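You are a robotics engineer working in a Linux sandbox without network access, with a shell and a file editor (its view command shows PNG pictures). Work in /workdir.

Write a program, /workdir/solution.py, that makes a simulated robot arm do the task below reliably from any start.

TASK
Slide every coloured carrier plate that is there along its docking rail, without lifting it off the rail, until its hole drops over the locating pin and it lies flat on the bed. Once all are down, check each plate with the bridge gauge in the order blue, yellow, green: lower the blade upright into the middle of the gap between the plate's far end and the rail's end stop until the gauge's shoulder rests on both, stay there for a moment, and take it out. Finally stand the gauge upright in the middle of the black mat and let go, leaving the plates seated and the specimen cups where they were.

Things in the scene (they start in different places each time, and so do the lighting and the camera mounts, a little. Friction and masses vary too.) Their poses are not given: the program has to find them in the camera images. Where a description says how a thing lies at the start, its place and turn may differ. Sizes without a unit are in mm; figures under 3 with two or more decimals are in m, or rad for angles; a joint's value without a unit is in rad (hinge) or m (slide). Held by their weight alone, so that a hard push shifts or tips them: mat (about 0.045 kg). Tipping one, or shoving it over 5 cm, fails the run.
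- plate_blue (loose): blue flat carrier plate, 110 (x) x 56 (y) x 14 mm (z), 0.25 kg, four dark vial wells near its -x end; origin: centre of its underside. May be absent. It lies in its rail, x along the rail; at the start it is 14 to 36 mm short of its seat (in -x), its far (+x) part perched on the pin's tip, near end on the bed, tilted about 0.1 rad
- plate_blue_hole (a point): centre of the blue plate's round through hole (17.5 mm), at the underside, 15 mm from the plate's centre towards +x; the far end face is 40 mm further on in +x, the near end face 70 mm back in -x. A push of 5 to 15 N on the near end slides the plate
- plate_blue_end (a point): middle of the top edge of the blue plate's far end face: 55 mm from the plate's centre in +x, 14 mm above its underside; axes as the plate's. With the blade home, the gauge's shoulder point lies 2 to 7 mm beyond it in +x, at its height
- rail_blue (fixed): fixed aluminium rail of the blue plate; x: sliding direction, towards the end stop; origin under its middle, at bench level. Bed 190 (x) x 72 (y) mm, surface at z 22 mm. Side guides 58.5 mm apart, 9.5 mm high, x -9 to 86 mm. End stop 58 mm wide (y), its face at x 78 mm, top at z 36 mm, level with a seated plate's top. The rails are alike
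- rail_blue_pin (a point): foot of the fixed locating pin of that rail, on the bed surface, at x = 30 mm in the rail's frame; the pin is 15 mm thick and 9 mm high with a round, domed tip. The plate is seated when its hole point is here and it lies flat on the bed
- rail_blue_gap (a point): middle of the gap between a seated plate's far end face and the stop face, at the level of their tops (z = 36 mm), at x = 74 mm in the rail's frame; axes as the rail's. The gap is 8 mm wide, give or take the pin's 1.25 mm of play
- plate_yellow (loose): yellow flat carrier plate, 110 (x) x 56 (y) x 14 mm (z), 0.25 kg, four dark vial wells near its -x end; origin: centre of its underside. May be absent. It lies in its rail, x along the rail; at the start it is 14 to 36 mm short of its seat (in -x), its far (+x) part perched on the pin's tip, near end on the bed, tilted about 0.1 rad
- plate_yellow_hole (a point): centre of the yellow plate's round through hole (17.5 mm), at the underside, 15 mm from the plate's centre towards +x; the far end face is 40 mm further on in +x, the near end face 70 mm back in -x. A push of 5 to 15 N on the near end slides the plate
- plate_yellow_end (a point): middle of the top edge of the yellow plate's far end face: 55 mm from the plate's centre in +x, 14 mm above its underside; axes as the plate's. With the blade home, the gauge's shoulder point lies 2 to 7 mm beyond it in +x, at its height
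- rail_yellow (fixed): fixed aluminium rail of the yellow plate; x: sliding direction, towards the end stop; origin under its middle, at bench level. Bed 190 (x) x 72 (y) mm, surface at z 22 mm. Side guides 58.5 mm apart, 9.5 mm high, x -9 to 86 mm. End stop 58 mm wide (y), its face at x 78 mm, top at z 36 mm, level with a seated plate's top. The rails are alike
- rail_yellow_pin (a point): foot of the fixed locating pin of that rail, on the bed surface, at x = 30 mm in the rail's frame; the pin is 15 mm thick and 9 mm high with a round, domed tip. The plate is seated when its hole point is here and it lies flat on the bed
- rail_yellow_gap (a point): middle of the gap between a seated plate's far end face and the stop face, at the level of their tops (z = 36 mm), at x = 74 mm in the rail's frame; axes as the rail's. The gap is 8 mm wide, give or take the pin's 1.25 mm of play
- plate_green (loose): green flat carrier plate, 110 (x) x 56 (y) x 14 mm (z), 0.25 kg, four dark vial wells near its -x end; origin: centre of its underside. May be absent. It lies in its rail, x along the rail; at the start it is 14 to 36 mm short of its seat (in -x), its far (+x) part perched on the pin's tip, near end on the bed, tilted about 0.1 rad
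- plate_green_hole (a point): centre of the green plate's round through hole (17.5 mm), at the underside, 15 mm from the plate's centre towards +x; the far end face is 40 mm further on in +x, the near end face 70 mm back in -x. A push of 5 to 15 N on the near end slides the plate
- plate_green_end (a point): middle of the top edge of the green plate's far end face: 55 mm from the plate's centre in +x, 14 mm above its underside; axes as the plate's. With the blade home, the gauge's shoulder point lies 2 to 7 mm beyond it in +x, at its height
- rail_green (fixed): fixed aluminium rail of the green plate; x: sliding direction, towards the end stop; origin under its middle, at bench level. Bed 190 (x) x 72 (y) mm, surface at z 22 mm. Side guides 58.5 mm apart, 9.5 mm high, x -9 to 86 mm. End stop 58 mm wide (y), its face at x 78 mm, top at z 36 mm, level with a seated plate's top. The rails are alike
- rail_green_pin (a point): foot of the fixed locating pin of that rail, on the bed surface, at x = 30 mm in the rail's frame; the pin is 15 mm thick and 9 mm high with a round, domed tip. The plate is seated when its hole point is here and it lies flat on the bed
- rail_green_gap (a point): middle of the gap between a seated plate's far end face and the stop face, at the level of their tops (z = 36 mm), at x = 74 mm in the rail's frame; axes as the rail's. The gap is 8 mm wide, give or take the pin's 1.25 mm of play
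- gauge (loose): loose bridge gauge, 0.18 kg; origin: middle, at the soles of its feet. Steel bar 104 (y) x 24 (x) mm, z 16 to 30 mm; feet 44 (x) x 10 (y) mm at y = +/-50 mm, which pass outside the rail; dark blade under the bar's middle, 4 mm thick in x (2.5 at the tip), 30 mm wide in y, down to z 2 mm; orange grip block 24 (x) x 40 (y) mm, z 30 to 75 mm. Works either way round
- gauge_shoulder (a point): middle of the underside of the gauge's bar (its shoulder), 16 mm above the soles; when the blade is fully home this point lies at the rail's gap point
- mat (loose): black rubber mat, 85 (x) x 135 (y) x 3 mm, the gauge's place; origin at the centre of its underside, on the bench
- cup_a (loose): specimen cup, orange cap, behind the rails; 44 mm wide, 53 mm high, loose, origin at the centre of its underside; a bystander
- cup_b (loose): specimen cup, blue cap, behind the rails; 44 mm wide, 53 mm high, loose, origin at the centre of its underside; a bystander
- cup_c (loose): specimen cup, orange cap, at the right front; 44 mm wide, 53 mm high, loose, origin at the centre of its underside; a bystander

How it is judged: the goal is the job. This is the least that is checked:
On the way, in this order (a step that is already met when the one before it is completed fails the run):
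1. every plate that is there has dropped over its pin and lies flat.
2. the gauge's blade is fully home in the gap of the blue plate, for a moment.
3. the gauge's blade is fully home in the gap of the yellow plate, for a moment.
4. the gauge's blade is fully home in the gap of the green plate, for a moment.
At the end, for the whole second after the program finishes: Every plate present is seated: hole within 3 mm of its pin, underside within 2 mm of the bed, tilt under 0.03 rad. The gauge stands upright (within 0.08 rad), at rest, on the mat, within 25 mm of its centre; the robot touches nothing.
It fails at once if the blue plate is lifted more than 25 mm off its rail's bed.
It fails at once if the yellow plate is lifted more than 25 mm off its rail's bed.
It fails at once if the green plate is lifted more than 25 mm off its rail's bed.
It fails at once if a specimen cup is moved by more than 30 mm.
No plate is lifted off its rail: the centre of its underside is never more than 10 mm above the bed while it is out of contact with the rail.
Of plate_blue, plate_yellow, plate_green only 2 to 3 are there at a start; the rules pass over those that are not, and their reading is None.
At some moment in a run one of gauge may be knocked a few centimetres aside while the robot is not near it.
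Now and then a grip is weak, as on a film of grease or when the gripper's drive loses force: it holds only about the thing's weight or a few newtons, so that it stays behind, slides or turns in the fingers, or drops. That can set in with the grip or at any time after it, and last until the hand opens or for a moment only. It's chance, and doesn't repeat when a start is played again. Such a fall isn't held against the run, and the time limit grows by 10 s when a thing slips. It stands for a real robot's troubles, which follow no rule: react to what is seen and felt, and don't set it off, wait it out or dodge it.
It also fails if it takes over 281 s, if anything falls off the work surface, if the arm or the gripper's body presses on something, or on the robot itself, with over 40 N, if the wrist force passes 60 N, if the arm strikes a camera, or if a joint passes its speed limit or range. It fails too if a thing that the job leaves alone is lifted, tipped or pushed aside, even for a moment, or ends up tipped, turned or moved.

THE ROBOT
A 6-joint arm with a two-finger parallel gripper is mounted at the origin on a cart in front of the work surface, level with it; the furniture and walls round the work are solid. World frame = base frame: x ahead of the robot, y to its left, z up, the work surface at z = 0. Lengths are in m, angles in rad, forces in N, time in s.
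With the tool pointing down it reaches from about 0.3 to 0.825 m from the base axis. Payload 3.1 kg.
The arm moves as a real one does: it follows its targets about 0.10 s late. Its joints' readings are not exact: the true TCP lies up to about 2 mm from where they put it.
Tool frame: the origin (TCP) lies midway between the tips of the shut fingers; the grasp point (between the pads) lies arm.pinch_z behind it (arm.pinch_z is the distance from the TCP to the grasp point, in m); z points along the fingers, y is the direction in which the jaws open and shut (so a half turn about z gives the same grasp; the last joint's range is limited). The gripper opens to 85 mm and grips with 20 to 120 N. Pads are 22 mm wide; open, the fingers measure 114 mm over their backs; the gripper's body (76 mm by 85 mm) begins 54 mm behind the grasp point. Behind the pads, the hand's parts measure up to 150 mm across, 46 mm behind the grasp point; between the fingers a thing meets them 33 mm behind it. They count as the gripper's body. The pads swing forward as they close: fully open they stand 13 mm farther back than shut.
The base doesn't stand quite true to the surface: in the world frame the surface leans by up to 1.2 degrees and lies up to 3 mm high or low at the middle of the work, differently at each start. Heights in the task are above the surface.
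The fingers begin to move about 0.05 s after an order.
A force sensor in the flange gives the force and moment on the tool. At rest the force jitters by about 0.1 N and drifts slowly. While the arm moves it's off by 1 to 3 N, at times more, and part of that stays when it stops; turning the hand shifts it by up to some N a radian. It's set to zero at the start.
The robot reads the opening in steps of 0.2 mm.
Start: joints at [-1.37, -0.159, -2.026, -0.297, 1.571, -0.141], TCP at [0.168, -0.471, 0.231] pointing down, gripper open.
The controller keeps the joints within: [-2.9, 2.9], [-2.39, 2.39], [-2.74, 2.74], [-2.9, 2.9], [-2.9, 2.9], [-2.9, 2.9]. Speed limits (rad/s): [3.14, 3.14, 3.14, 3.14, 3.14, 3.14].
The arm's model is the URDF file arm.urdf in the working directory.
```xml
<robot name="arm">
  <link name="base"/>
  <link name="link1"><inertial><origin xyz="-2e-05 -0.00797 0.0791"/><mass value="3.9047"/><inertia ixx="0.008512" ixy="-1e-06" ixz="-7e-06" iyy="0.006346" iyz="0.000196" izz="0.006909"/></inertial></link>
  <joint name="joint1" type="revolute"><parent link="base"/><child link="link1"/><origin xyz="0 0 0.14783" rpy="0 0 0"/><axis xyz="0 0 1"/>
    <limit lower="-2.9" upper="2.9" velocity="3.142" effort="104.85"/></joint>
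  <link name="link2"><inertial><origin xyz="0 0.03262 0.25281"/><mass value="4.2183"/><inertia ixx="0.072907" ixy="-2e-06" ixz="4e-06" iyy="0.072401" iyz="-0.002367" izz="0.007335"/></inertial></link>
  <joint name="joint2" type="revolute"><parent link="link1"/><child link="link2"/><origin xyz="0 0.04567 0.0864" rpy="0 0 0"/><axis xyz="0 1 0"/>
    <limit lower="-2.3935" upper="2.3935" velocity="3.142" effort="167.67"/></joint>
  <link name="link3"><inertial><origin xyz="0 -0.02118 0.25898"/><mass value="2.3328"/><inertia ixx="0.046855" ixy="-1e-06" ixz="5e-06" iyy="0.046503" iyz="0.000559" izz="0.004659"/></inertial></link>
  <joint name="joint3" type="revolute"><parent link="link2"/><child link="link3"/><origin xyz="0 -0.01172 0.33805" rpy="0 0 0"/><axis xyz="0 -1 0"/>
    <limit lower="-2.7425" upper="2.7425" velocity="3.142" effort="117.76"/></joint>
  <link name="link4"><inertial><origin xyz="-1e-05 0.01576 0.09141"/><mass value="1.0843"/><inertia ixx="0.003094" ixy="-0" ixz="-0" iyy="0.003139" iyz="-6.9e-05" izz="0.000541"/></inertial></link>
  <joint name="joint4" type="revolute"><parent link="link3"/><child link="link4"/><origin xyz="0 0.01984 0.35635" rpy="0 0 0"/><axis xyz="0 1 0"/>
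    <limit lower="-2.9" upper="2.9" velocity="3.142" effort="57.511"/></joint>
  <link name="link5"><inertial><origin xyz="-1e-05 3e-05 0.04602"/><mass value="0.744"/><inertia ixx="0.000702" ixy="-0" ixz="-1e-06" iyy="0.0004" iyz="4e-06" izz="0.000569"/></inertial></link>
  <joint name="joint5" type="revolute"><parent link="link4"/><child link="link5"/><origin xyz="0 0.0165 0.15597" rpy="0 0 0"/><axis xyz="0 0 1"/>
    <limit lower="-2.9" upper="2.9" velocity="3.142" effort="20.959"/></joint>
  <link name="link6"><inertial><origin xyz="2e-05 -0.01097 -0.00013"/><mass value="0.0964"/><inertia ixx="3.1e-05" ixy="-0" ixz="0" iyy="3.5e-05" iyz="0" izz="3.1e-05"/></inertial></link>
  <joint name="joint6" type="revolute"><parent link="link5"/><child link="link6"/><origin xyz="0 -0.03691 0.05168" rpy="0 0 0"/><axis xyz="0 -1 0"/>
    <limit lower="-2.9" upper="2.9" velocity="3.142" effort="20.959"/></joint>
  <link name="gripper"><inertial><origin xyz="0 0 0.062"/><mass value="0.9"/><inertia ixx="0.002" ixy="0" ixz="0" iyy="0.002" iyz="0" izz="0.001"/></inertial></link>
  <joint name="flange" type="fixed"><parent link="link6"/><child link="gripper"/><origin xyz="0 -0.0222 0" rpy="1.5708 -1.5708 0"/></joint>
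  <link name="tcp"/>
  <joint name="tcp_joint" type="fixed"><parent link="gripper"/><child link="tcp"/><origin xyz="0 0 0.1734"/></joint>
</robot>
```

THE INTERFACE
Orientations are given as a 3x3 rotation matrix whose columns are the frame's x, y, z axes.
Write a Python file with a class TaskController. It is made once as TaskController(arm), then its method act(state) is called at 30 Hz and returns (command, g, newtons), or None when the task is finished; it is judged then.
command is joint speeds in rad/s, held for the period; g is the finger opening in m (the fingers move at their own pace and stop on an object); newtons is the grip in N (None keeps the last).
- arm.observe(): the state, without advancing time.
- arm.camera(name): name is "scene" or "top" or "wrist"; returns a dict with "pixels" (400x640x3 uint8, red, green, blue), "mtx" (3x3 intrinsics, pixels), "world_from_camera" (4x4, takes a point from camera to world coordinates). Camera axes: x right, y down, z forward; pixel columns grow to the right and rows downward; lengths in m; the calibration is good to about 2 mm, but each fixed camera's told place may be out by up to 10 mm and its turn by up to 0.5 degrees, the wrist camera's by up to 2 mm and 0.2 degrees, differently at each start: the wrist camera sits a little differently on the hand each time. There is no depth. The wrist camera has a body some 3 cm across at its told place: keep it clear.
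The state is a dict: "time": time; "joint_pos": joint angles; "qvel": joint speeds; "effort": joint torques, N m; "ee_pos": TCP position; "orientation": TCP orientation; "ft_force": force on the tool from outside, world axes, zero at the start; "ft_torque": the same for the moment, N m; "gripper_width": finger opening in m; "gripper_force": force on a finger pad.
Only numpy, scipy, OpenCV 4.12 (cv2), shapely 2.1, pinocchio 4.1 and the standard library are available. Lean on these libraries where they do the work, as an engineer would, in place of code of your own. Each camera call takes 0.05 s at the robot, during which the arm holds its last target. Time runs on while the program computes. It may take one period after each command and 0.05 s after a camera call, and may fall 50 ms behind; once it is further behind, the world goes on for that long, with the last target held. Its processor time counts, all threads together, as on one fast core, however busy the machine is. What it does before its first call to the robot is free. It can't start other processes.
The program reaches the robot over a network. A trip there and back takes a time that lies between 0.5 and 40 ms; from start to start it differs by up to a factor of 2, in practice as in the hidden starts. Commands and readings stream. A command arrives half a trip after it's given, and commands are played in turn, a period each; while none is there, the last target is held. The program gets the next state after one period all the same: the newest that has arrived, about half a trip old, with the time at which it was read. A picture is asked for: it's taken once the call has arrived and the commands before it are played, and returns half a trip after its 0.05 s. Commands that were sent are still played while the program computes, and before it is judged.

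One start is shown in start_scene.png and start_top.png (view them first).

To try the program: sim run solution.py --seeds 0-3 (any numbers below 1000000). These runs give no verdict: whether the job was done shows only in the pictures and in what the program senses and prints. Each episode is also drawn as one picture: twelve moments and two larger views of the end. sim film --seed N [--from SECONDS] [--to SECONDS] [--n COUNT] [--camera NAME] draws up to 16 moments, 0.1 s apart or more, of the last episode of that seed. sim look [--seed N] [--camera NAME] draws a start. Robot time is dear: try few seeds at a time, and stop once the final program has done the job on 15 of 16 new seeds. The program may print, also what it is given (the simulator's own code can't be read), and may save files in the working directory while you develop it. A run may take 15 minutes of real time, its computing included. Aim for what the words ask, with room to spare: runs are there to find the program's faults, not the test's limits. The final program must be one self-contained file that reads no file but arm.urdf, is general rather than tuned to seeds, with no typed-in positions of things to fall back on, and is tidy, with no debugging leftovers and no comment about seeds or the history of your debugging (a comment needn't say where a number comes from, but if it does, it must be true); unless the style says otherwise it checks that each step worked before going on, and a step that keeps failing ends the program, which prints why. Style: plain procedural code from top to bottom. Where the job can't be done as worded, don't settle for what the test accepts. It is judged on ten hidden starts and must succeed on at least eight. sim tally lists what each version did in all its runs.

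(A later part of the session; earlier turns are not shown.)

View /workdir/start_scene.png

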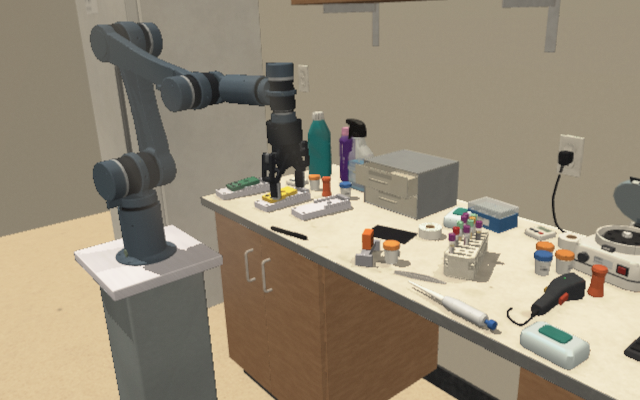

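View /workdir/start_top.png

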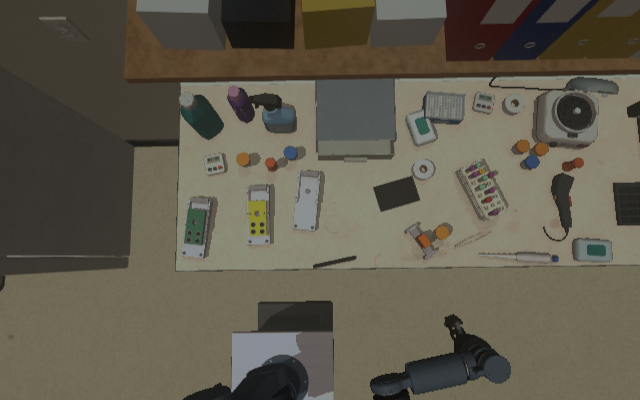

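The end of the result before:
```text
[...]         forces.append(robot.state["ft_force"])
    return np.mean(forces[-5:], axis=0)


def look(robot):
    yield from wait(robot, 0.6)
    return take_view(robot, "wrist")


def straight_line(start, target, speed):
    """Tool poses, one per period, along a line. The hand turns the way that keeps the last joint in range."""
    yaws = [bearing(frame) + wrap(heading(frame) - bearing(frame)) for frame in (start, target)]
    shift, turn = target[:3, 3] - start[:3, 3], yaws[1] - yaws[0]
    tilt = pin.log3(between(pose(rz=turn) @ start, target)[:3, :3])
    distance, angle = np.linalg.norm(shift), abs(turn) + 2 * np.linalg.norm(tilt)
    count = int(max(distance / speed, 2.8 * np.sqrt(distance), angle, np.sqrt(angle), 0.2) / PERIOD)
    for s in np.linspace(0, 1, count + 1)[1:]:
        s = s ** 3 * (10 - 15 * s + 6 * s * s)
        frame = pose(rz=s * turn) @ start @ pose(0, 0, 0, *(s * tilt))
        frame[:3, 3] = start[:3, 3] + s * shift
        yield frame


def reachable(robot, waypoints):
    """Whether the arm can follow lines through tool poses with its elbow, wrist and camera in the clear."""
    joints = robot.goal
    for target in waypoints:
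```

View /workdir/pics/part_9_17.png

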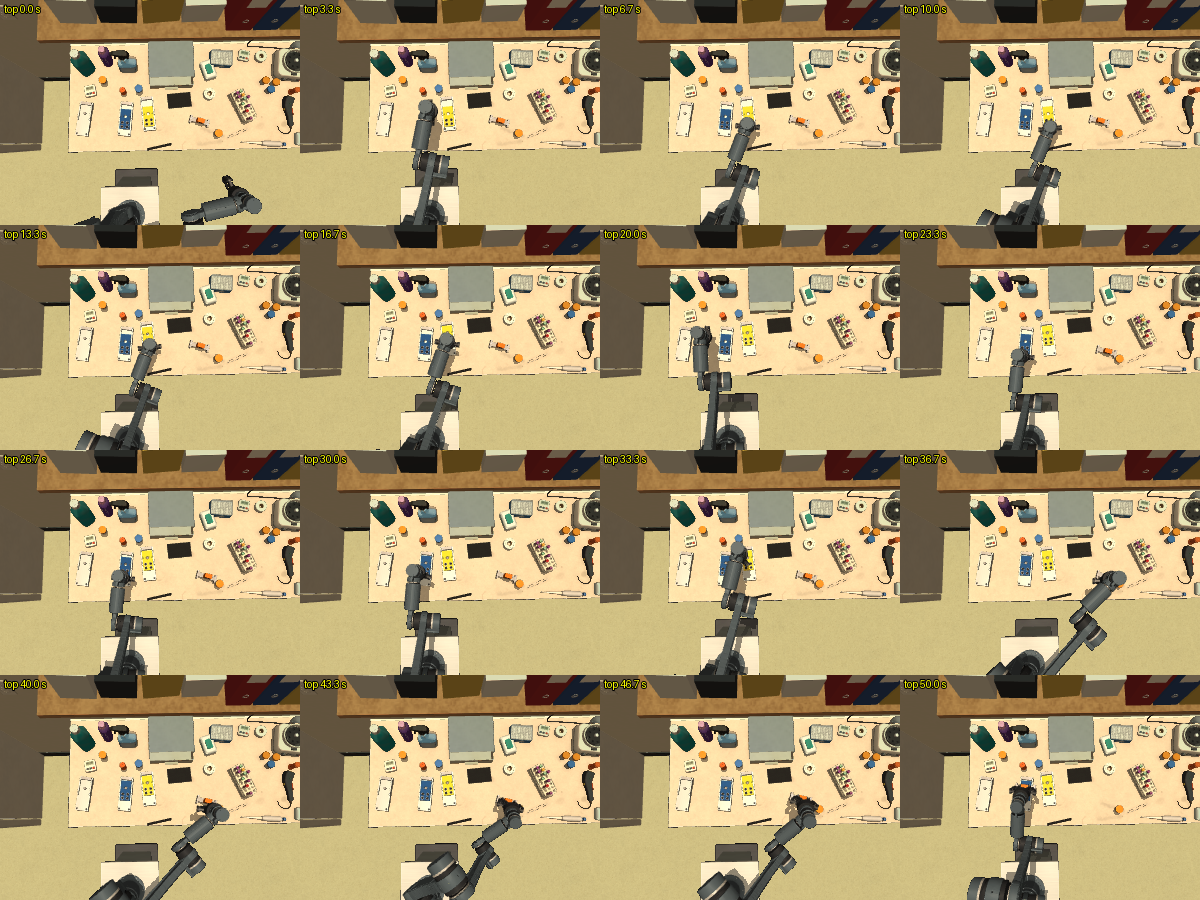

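```bash
cd /workdir; sim film --seed 17 --from 19 --to 30 --n 2 --camera top;  sim film --seed 17 --from 30 --to 52 --n 2 --camera top; sim film --seed 17 --from 38 --to 48 --n 16 --camera wrist; python3 -c "
import cv2,numpy as np
rows=[]
for f in ['part_10_17','part_11_17']:
    a=cv2.imread('pics/'+f+'.png')
    A=a[:450,:600];B=a[:450,600:1200]
    D=np.clip(cv2.absdiff(A,B).astype(int)*3,0,255).astype(np.uint8)
    rows.append(np.hstack([cv2.resize(x[210:300,360:480],None,fx=4,fy=4) for x in (A,B,D)]))
cv2.imwrite('m1.png',np.vstack(rows))
"
```

View /workdir/m1.png

View /workdir/pics/part_12_17.png

```text
picture: /workdir/pics/part_10_17.png
picture: /workdir/pics/part_11_17.png
picture: /workdir/pics/part_12_17.png
```

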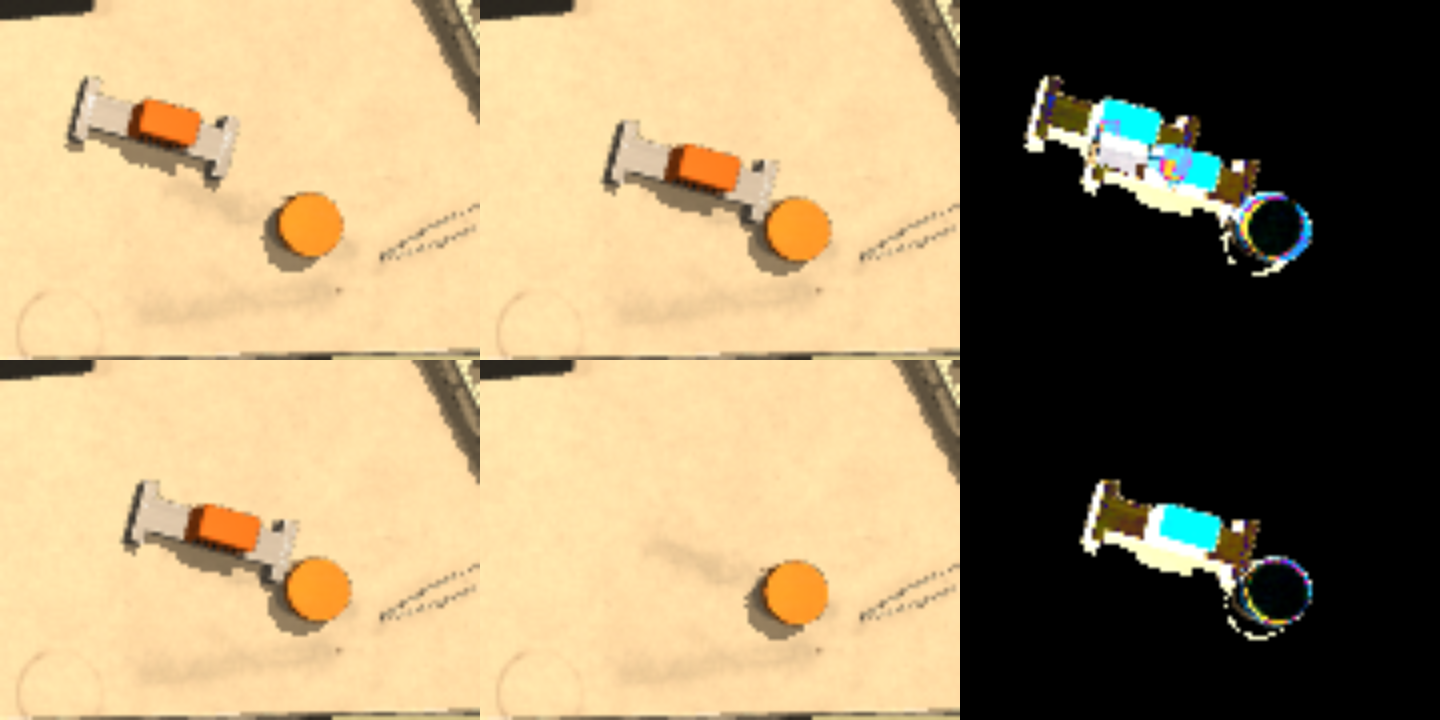

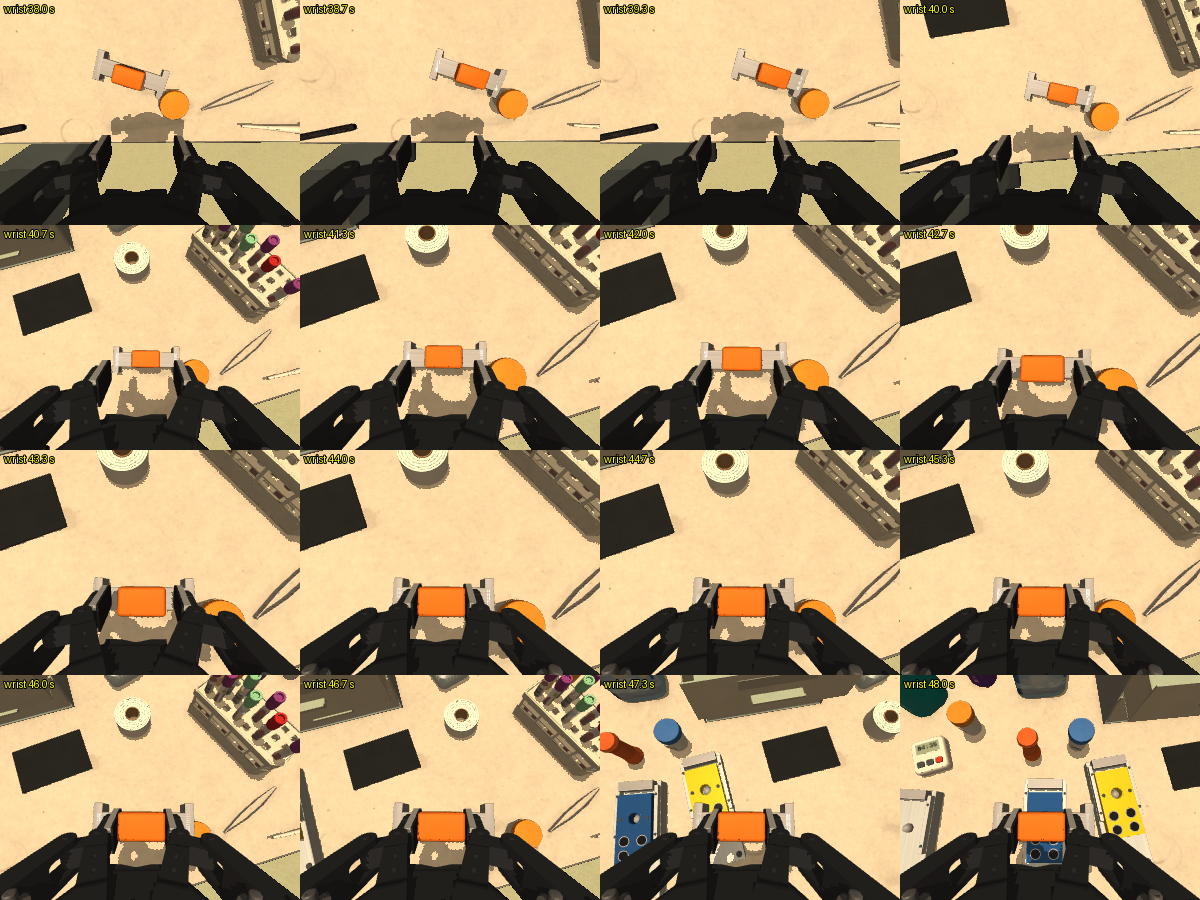

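```bash
cd /workdir; cp solution.py d/v16.py; sed -i '61{h;d};62{G}' solution.py; diff d/v16.py solution.py; sed -n 58,64p solution.py
for r in 108-109 110-111 112-113 114-115; do sim run solution.py --seeds $r > d/out_$r.txt 2>&1 & done; wait; cat d/out_108-109.txt d/out_110-111.txt d/out_112-113.txt d/out_114-115.txt; sim tally | tail -3
```

```text
61d60
< GIVE = 0.4 * MM                 # aimed short, as the arm yields forwards when the shoulder lands
62a62
> GIVE = 0.4 * MM                 # aimed short, as the arm yields forwards when the shoulder lands
LOOK_Z = 0.135                  # fingertips clear a gauge that stands on a rail
RISE = BLADE_DEPTH + 8 * MM     # of the gauge from home, to have the blade clear of the plate
STAND_BACK = 45 * MM            # the gauge comes down and goes up this far short of a gap
MAT_STAND_BACK = 20 * MM        # and this far short of the mat's middle
GIVE = 0.4 * MM                 # aimed short, as the arm yields forwards when the shoulder lands


seed 108: ran (114.72 s, 1.61 s of it while the program computed)
  peaks (forces smoothed over 0.04 s; joint_speed as a share of its limit): {'wrist_N': 20.69, 'joint_speed': 0.63}
  printed:
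    blue plate seated, its hole +1.2 mm from the pin
    green plate seated, its hole +1.1 mm from the pin
    yellow plate seated, its hole +1.1 mm from the pin
    the gauge has slipped in the fingers
    blue plate checked, the blade +0.6 mm from the middle of the gap, the shoulder -0.3 mm from its top
    yellow plate checked, the blade +0.7 mm from the middle of the gap, the shoulder -0.8 mm from its top
    green plate checked, the blade +0.6 mm from the middle of the gap, the shoulder -0.2 mm from its top
    the gauge stands 1.2 mm from the middle of the mat
    done
seed 109: ran (89.54 s, 0.78 s of it while the program computed)
  peaks (forces smoothed over 0.04 s; joint_speed as a share of its limit): {'wrist_N': 16.68, 'joint_speed': 0.62}
  printed:
    green plate seated, its hole +1.1 mm from the pin
    blue plate seated, its hole +1.3 mm from the pin
    the gauge has slipped in the fingers
    blue plate checked, the blade +0.7 mm from the middle of the gap, the shoulder +1.0 mm from its top
    green plate checked, the blade +0.6 mm from the middle of the gap, the shoulder +1.6 mm from its top
    the gauge stands 2.4 mm from the middle of the mat
    done
seed 108 drawn, picture: /workdir/pics/film_30_108.png
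seed 109 drawn, picture: /workdir/pics/film_30_109.png
2 run
seed 110: ran (115.2 s, 0.92 s of it while the program computed)
  peaks (forces smoothed over 0.04 s; joint_speed as a share of its limit): {'wrist_N': 17.75, 'joint_speed': 0.63}
  printed:
    blue plate seated, its hole +1.2 mm from the pin
    green plate seated, its hole +1.2 mm from the pin
    yellow plate seated, its hole +1.2 mm from the pin
    blue plate checked, the blade +0.9 mm from the middle of the gap, the shoulder +0.7 mm from its top
    yellow plate checked, the blade +0.4 mm from the middle of the gap, the shoulder -0.6 mm from its top
    green plate checked, the blade +1.0 mm from the middle of the gap, the shoulder +0.3 mm from its top
    the gauge stands 2.4 mm from the middle of the mat
    done
seed 111: ran (118.22 s, 1.12 s of it while the program computed)
  peaks (forces smoothed over 0.04 s; joint_speed as a share of its limit): {'wrist_N': 16.82, 'joint_speed': 0.64}
  printed:
    yellow plate seated, its hole +1.3 mm from the pin
    blue plate seated, its hole +1.2 mm from the pin
    green plate seated, its hole +1.2 mm from the pin
    blue plate checked, the blade +0.8 mm from the middle of the gap, the shoulder +0.0 mm from its top
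    yellow plate checked, the blade +0.6 mm from the middle of the gap, the shoulder -0.0 mm from its top
    green plate checked, the blade +0.4 mm from the middle of the gap, the shoulder +0.1 mm from its top
    the gauge stands 2.0 mm from the middle of the mat
    done
seed 110 drawn, picture: /workdir/pics/film_34_110.png
seed 111 drawn, picture: /workdir/pics/film_34_111.png
2 run
seed 112: ran (142.51 s, 8.27 s of it while the program computed)
  peaks (forces smoothed over 0.04 s; joint_speed as a share of its limit): {'wrist_N': 15.48, 'joint_speed': 0.65}
  printed:
    yellow plate seated, its hole +1.2 mm from the pin
    green plate seated, its hole +1.3 mm from the pin
    blue plate seated, its hole +1.2 mm from the pin
    blue plate checked, the blade +1.0 mm from the middle of the gap, the shoulder +0.9 mm from its top
    yellow plate checked, the blade +0.4 mm from the middle of the gap, the shoulder +0.1 mm from its top
    green plate checked, the blade +0.6 mm from the middle of the gap, the shoulder +1.3 mm from its top
    the gauge stands 1.4 mm from the middle of the mat
    done
seed 113: ran (89.95 s, 0.61 s of it while the program computed)
  peaks (forces smoothed over 0.04 s; joint_speed as a share of its limit): {'wrist_N': 18.18, 'joint_speed': 0.61}
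  printed:
    yellow plate seated, its hole +1.2 mm from the pin
    blue plate seated, its hole +1.2 mm from the pin
    blue plate checked, the blade +0.9 mm from the middle of the gap, the shoulder +2.1 mm from its top
    yellow plate checked, the blade +0.5 mm from the middle of the gap, the shoulder +1.2 mm from its top
    the gauge stands 1.7 mm from the middle of the mat
    done
seed 112 drawn, picture: /workdir/pics/film_31_112.png
seed 113 drawn, picture: /workdir/pics/film_31_113.png
2 run
seed 114: ran (113.07 s, 2.44 s of it while the program computed)
  peaks (forces smoothed over 0.04 s; joint_speed as a share of its limit): {'wrist_N': 13.29, 'joint_speed': 0.64}
  printed:
    green plate seated, its hole +1.2 mm from the pin
    blue plate seated, its hole +1.2 mm from the pin
    blue plate checked, the blade +0.5 mm from the middle of the gap, the shoulder +1.0 mm from its top
    green plate checked, the blade +0.6 mm from the middle of the gap, the shoulder +1.5 mm from its top
    the gauge has slipped in the fingers
    the gauge stands 1.0 mm from the middle of the mat
    done
seed 115: ran (87.91 s, 0.57 s of it while the program computed)
  peaks (forces smoothed over 0.04 s; joint_speed as a share of its limit): {'wrist_N': 15.66, 'joint_speed': 0.63}
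  printed:
    blue plate seated, its hole +1.2 mm from the pin
    yellow plate seated, its hole +1.2 mm from the pin
    blue plate checked, the blade +0.7 mm from the middle of the gap, the shoulder +1.8 mm from its top
    yellow plate checked, the blade +1.1 mm from the middle of the gap, the shoulder +0.6 mm from its top
    the gauge stands 0.5 mm from the middle of the mat
    done
seed 114 drawn, picture: /workdir/pics/film_35_114.png
seed 115 drawn, picture: /workdir/pics/film_35_115.png
2 run
version 15, devC.py: 1 runs, on seeds 15; peak wrist force 18 N, highest fall 33 mm, largest shift of a thing to be left alone 0 mm
version 16, solution.py: 8 runs, on seeds 100-107; peak wrist force 22 N, highest fall 1 mm, largest shift of a thing to be left alone 0 mm
version 17, solution.py as it stands: 8 runs, on seeds 108-115; peak wrist force 21 N, highest fall 1 mm, largest shift of a thing to be left alone 0 mm
```

```bash
cd /workdir; for s in $(seq 100 115); do sim film --seed $s --from 0 --to 300 --n 2 --camera top | sed 's/picture: //' ; done > d/ends.txt; python3 -c "
import cv2,numpy as np
fs=[l.strip() for l in open('d/ends.txt') if l.strip()]
T=[]
for f in fs:
    a=cv2.imread(f);A=a[:450,:600];B=a[:450,600:1200]
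    t=np.hstack([cv2.resize(x[150:320,130:470],None,fx=1.4,fy=1.4,interpolation=cv2.INTER_CUBIC) for x in (A,B)])
    cv2.putText(t,f[-7:-4],(5,25),0,0.8,(0,0,255),2);T.append(t)
for k in (0,1):
    cv2.imwrite(f'm{k+1}.png',np.vstack([np.hstack(T[8*k+i:8*k+i+2]) for i in range(0,8,2)]))
import glob
W=[]
for s in range(100,116):
    a=cv2.imread(glob.glob(f'pics/film_*_{s}.png')[0])[675:,:600];t=cv2.resize(a,None,fx=.75,fy=.75,interpolation=cv2.INTER_AREA);cv2.putText(t,str(s),(5,45),0,0.8,(0,0,255),2);W.append(t)
cv2.imwrite('m3.png',np.vstack([np.hstack(W[i:i+4]) for i in range(0,16,4)]))
"
```

View /workdir/m1.png

View /workdir/m2.png

View /workdir/m3.png

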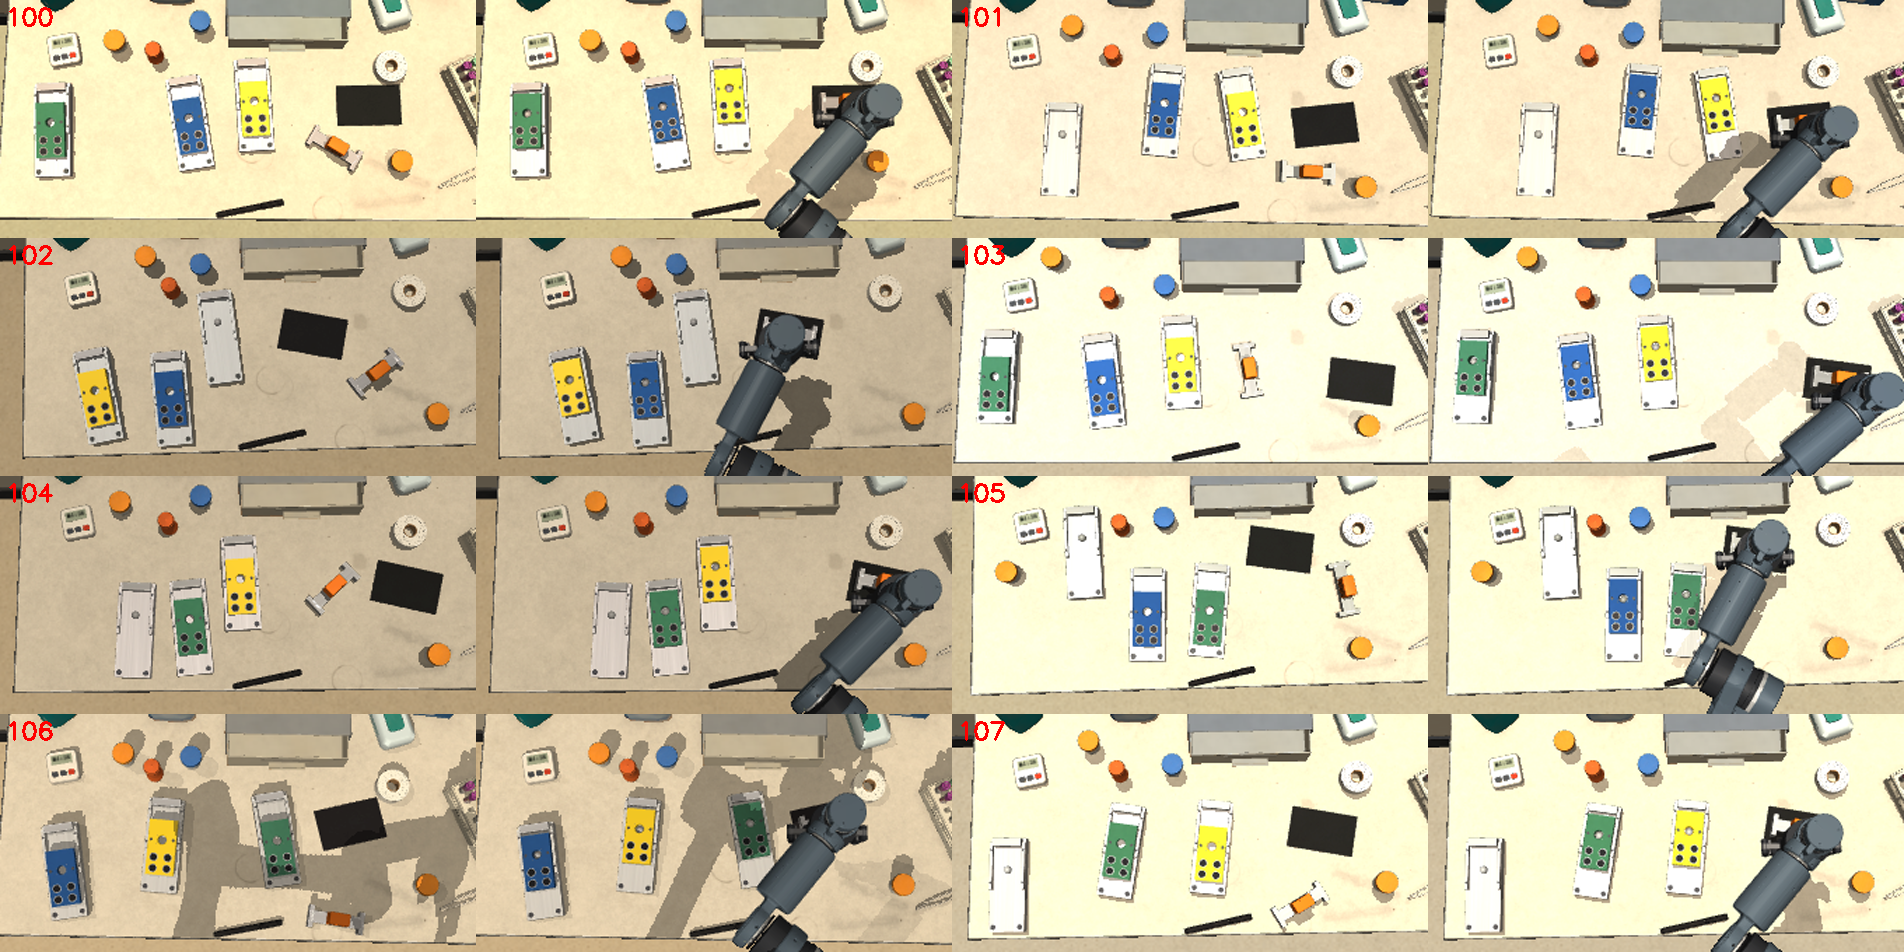

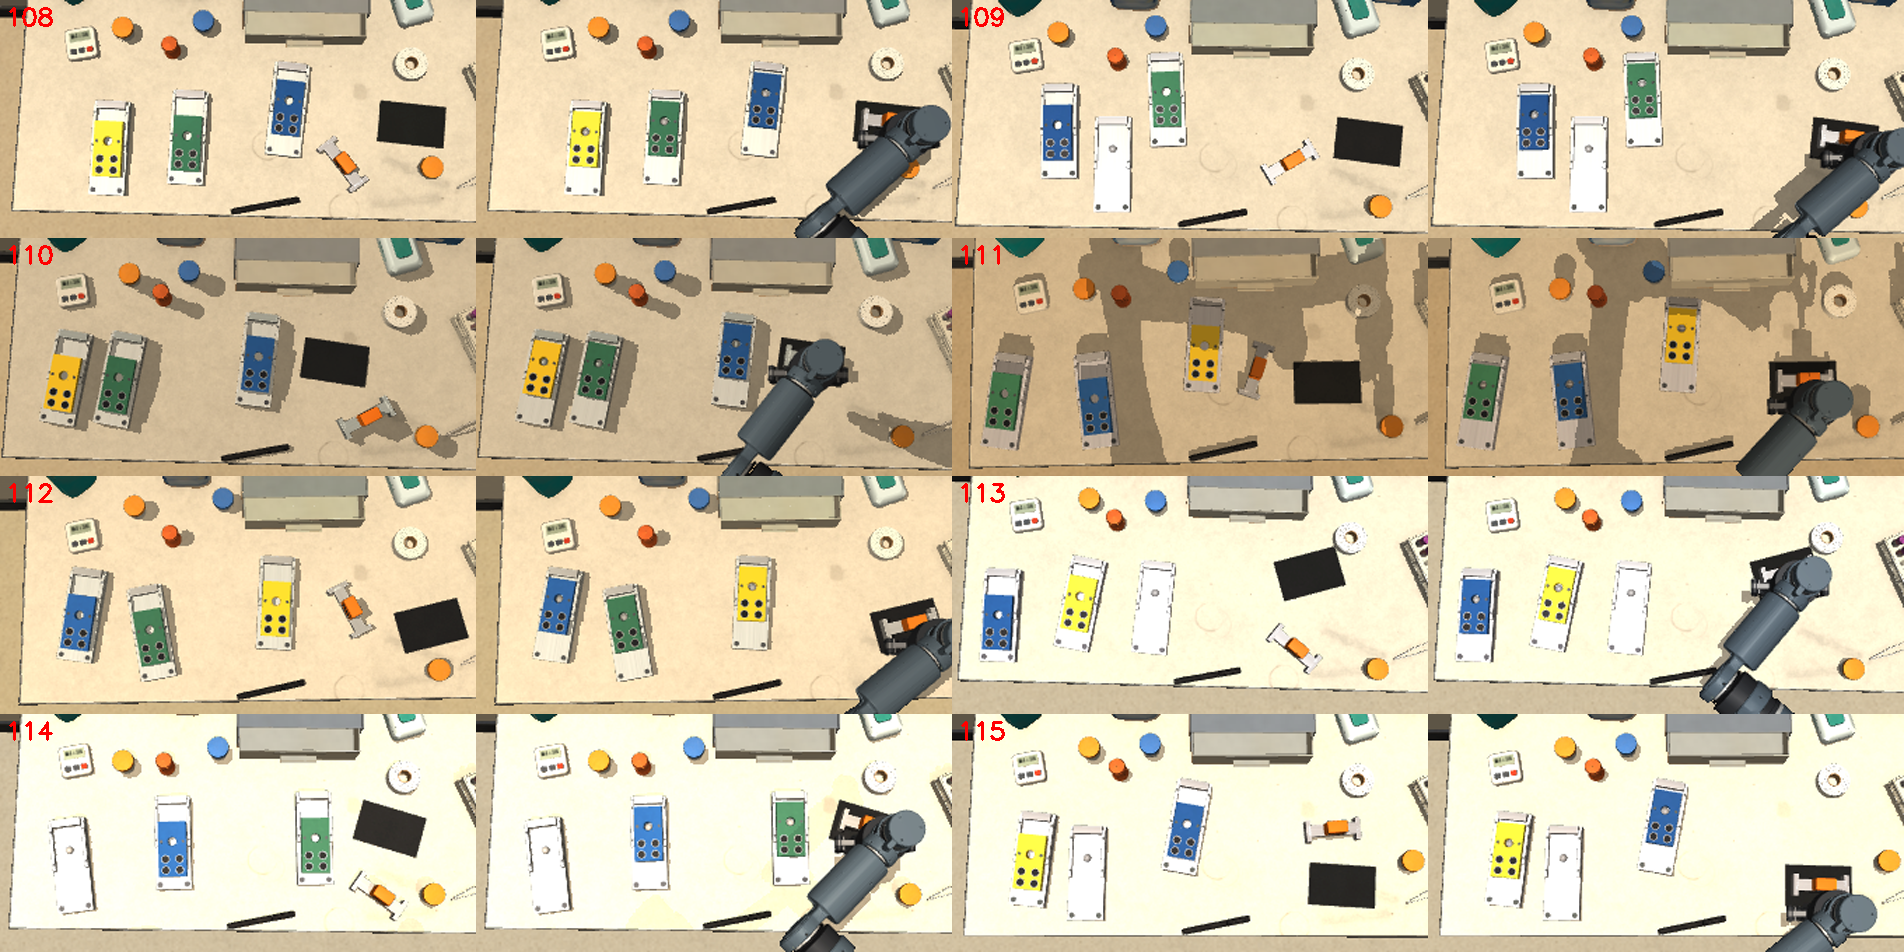

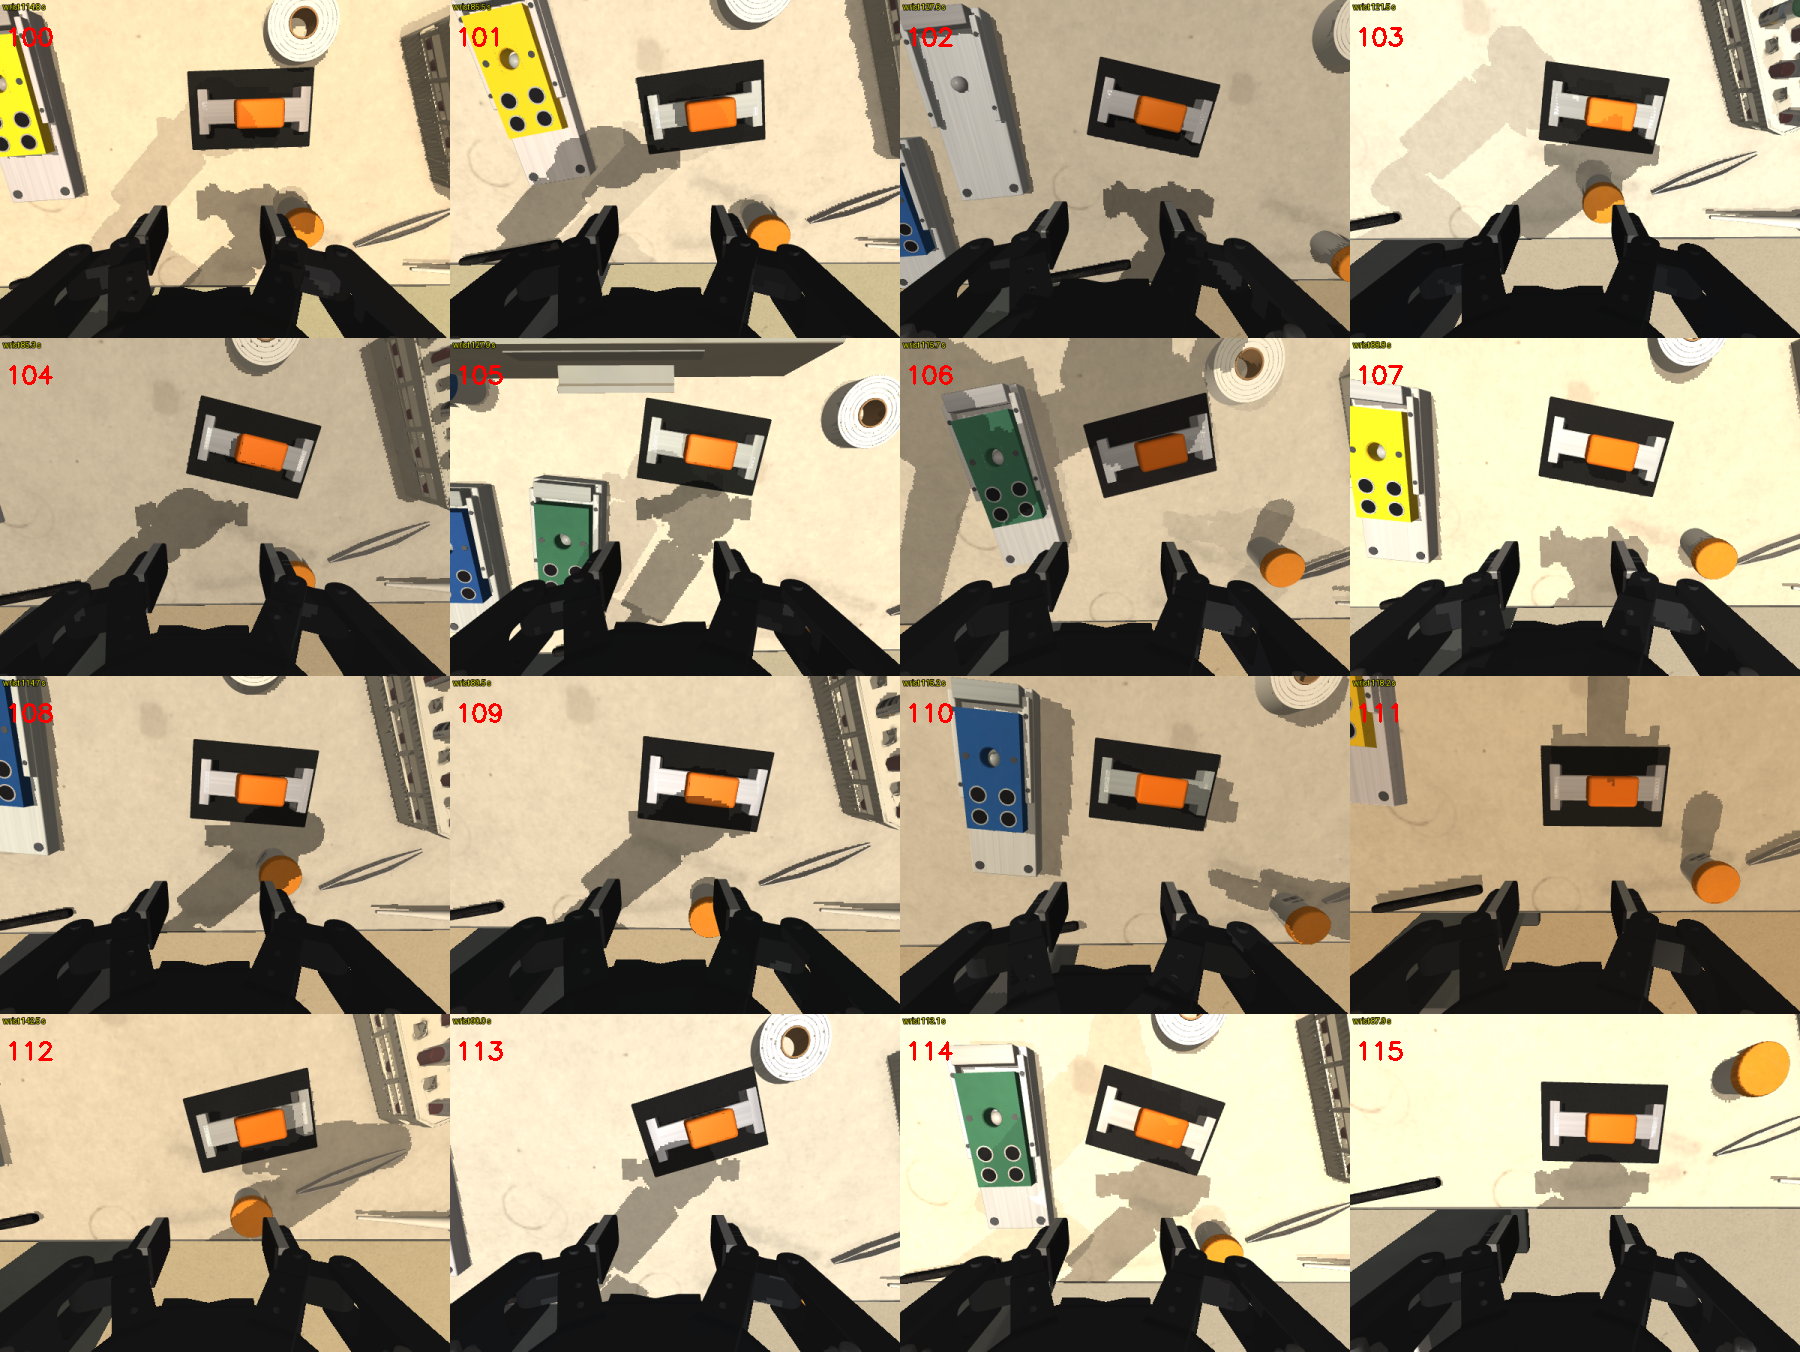

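```bash
cd /workdir; for s in 102 105 112 114; do sim film --seed $s --from 30 --to 105 --n 16 --camera wrist | sed 's/picture: //'; done > d/sl.txt; python3 -c "
import cv2,numpy as np
T=[cv2.resize(cv2.imread(l.strip()),None,fx=.8,fy=.8,interpolation=cv2.INTER_AREA) for l in open('d/sl.txt') if l.strip()]
T=[cv2.copyMakeBorder(t,6,6,6,6,0,value=(0,0,255)) for t in T]
cv2.imwrite('m1.png',np.vstack([np.hstack(T[:2]),np.hstack(T[2:])]))"; grep -n "seed\|debug\|open(\|pickle" solution.py; python3 -m py_compile solution.py && echo ok
```

View /workdir/m1.png

```text
ok
```

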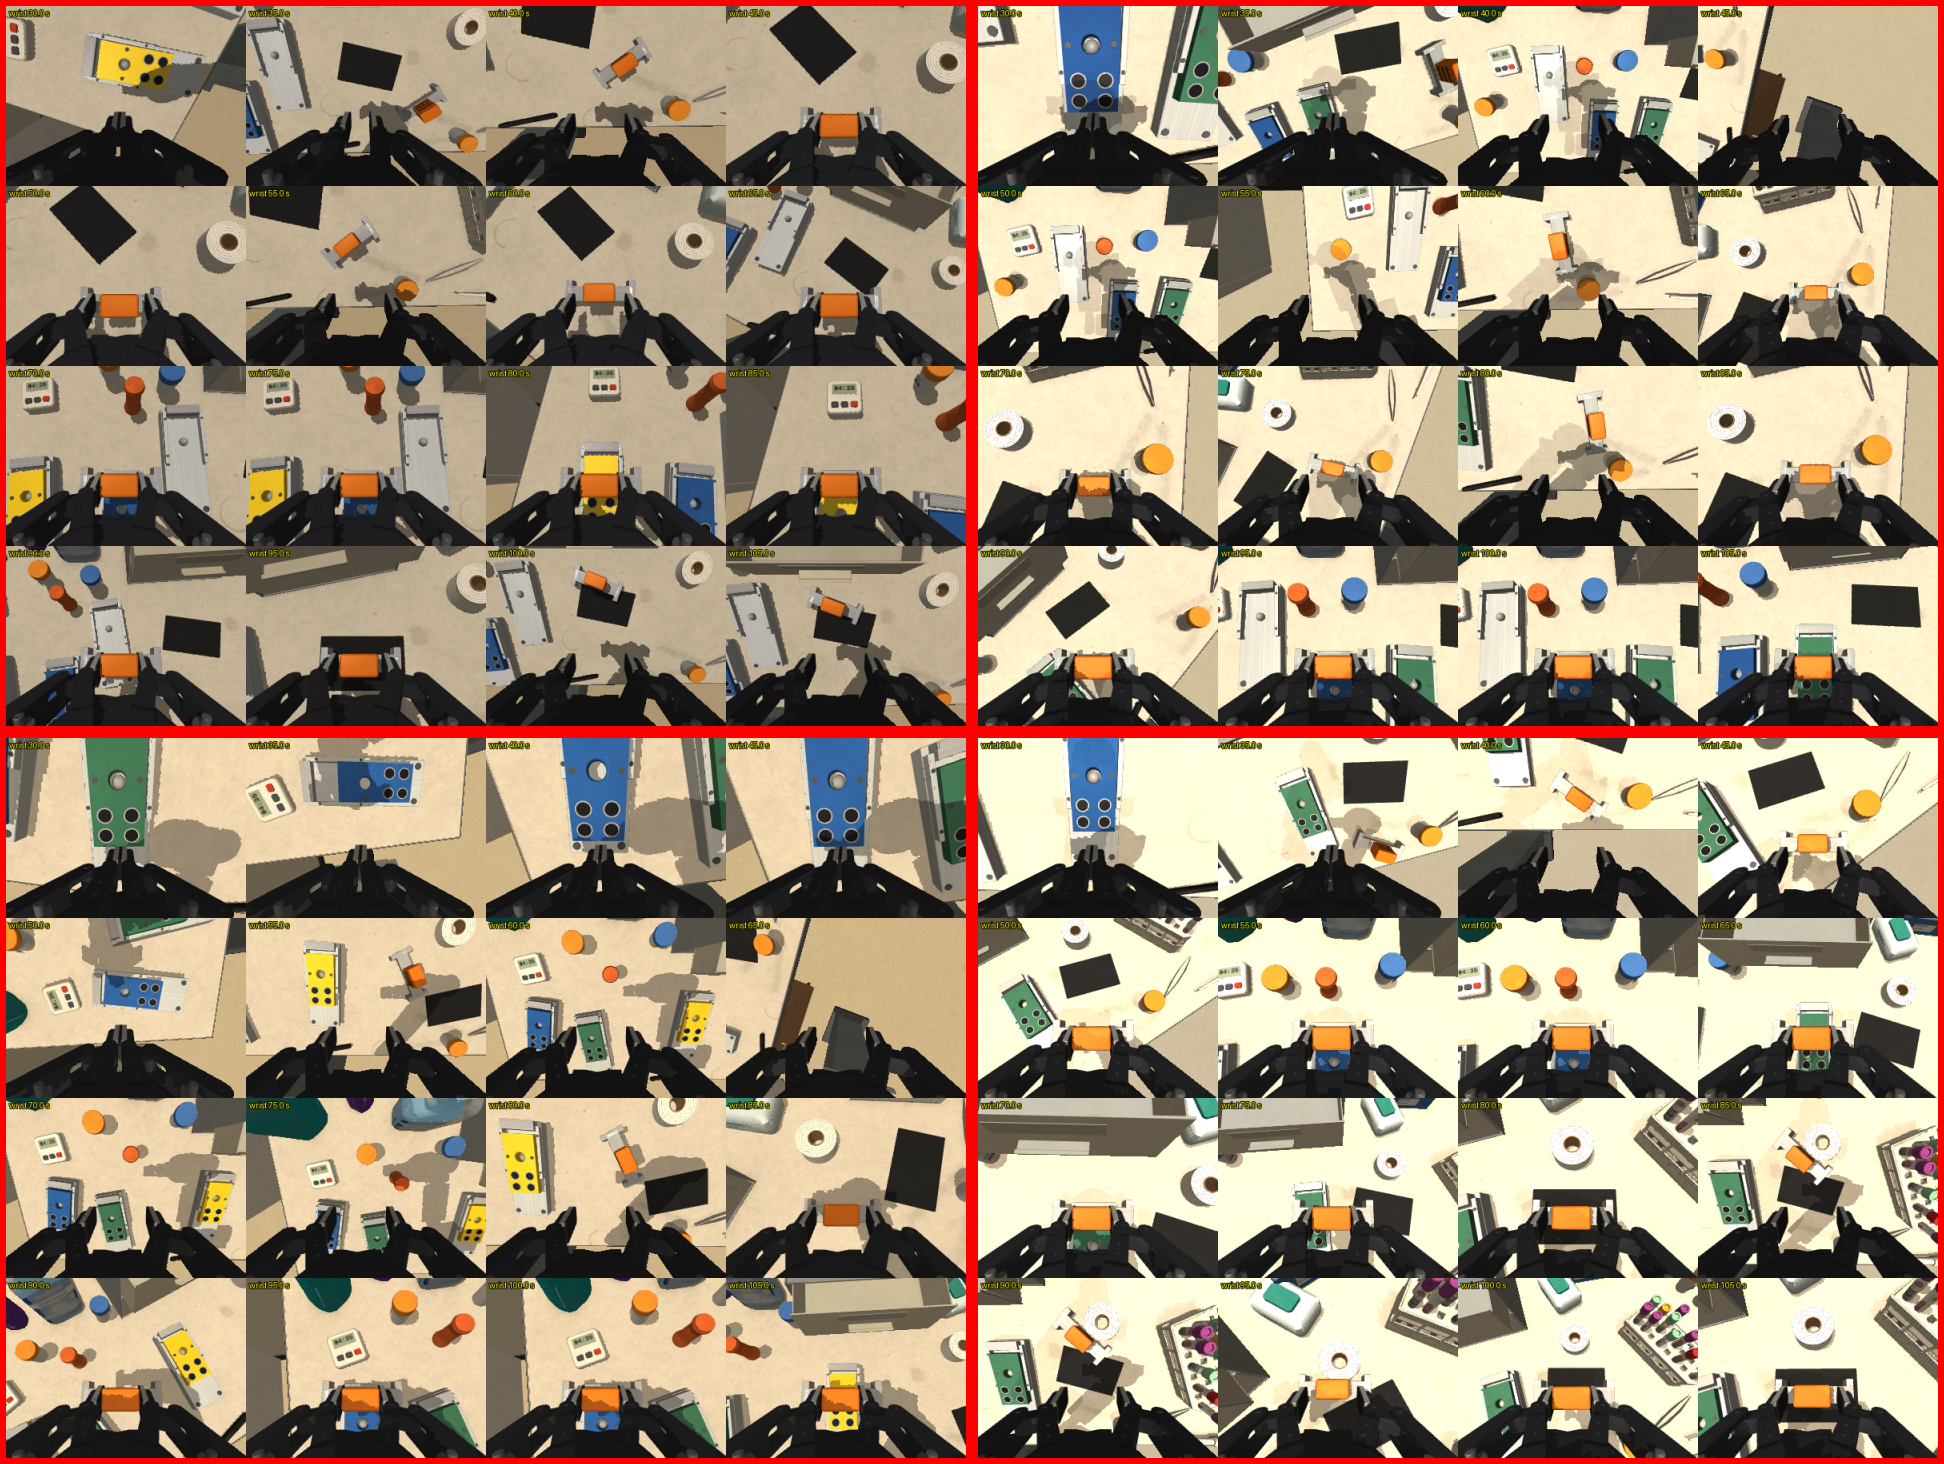

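```bash
cd /workdir; (sim film --seed 102 --from 96 --to 100.5 --n 16 --camera wrist; sim film --seed 114 --from 80.5 --to 85 --n 16 --camera wrist) | sed 's/picture: //' > d/sl.txt; python3 -c "
import cv2,numpy as np
T=[cv2.resize(cv2.imread(l.strip()),None,fx=.8,fy=.8,interpolation=cv2.INTER_AREA) for l in open('d/sl.txt') if l.strip()]
T=[cv2.copyMakeBorder(t,6,6,6,6,0,value=(0,0,255)) for t in T]
cv2.imwrite('m1.png',np.hstack(T))"
```

View /workdir/m1.png

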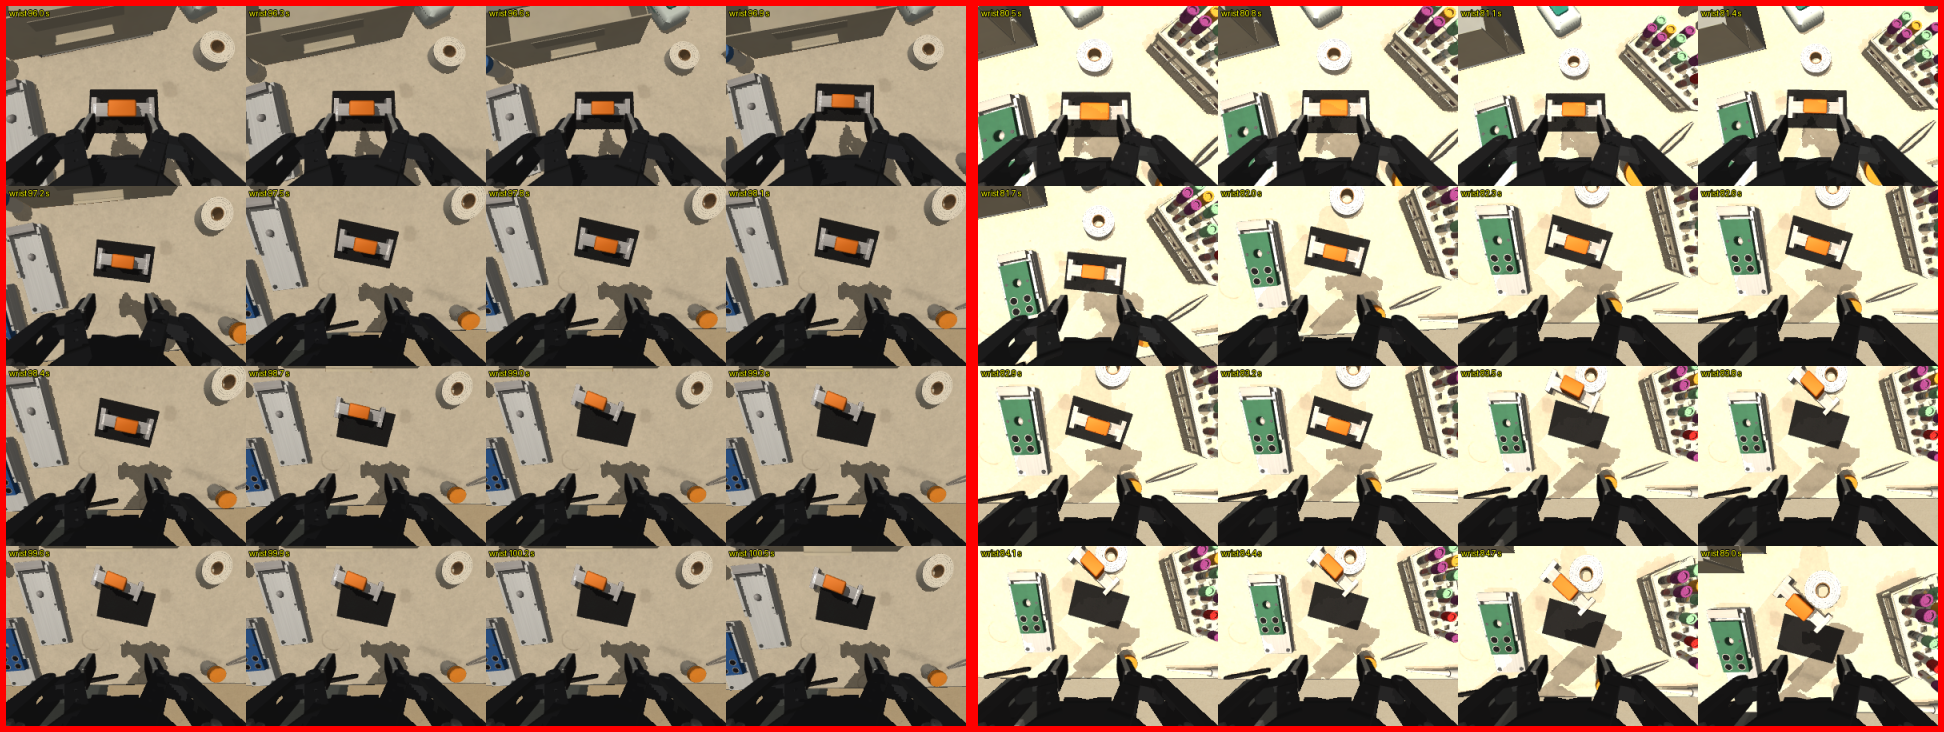

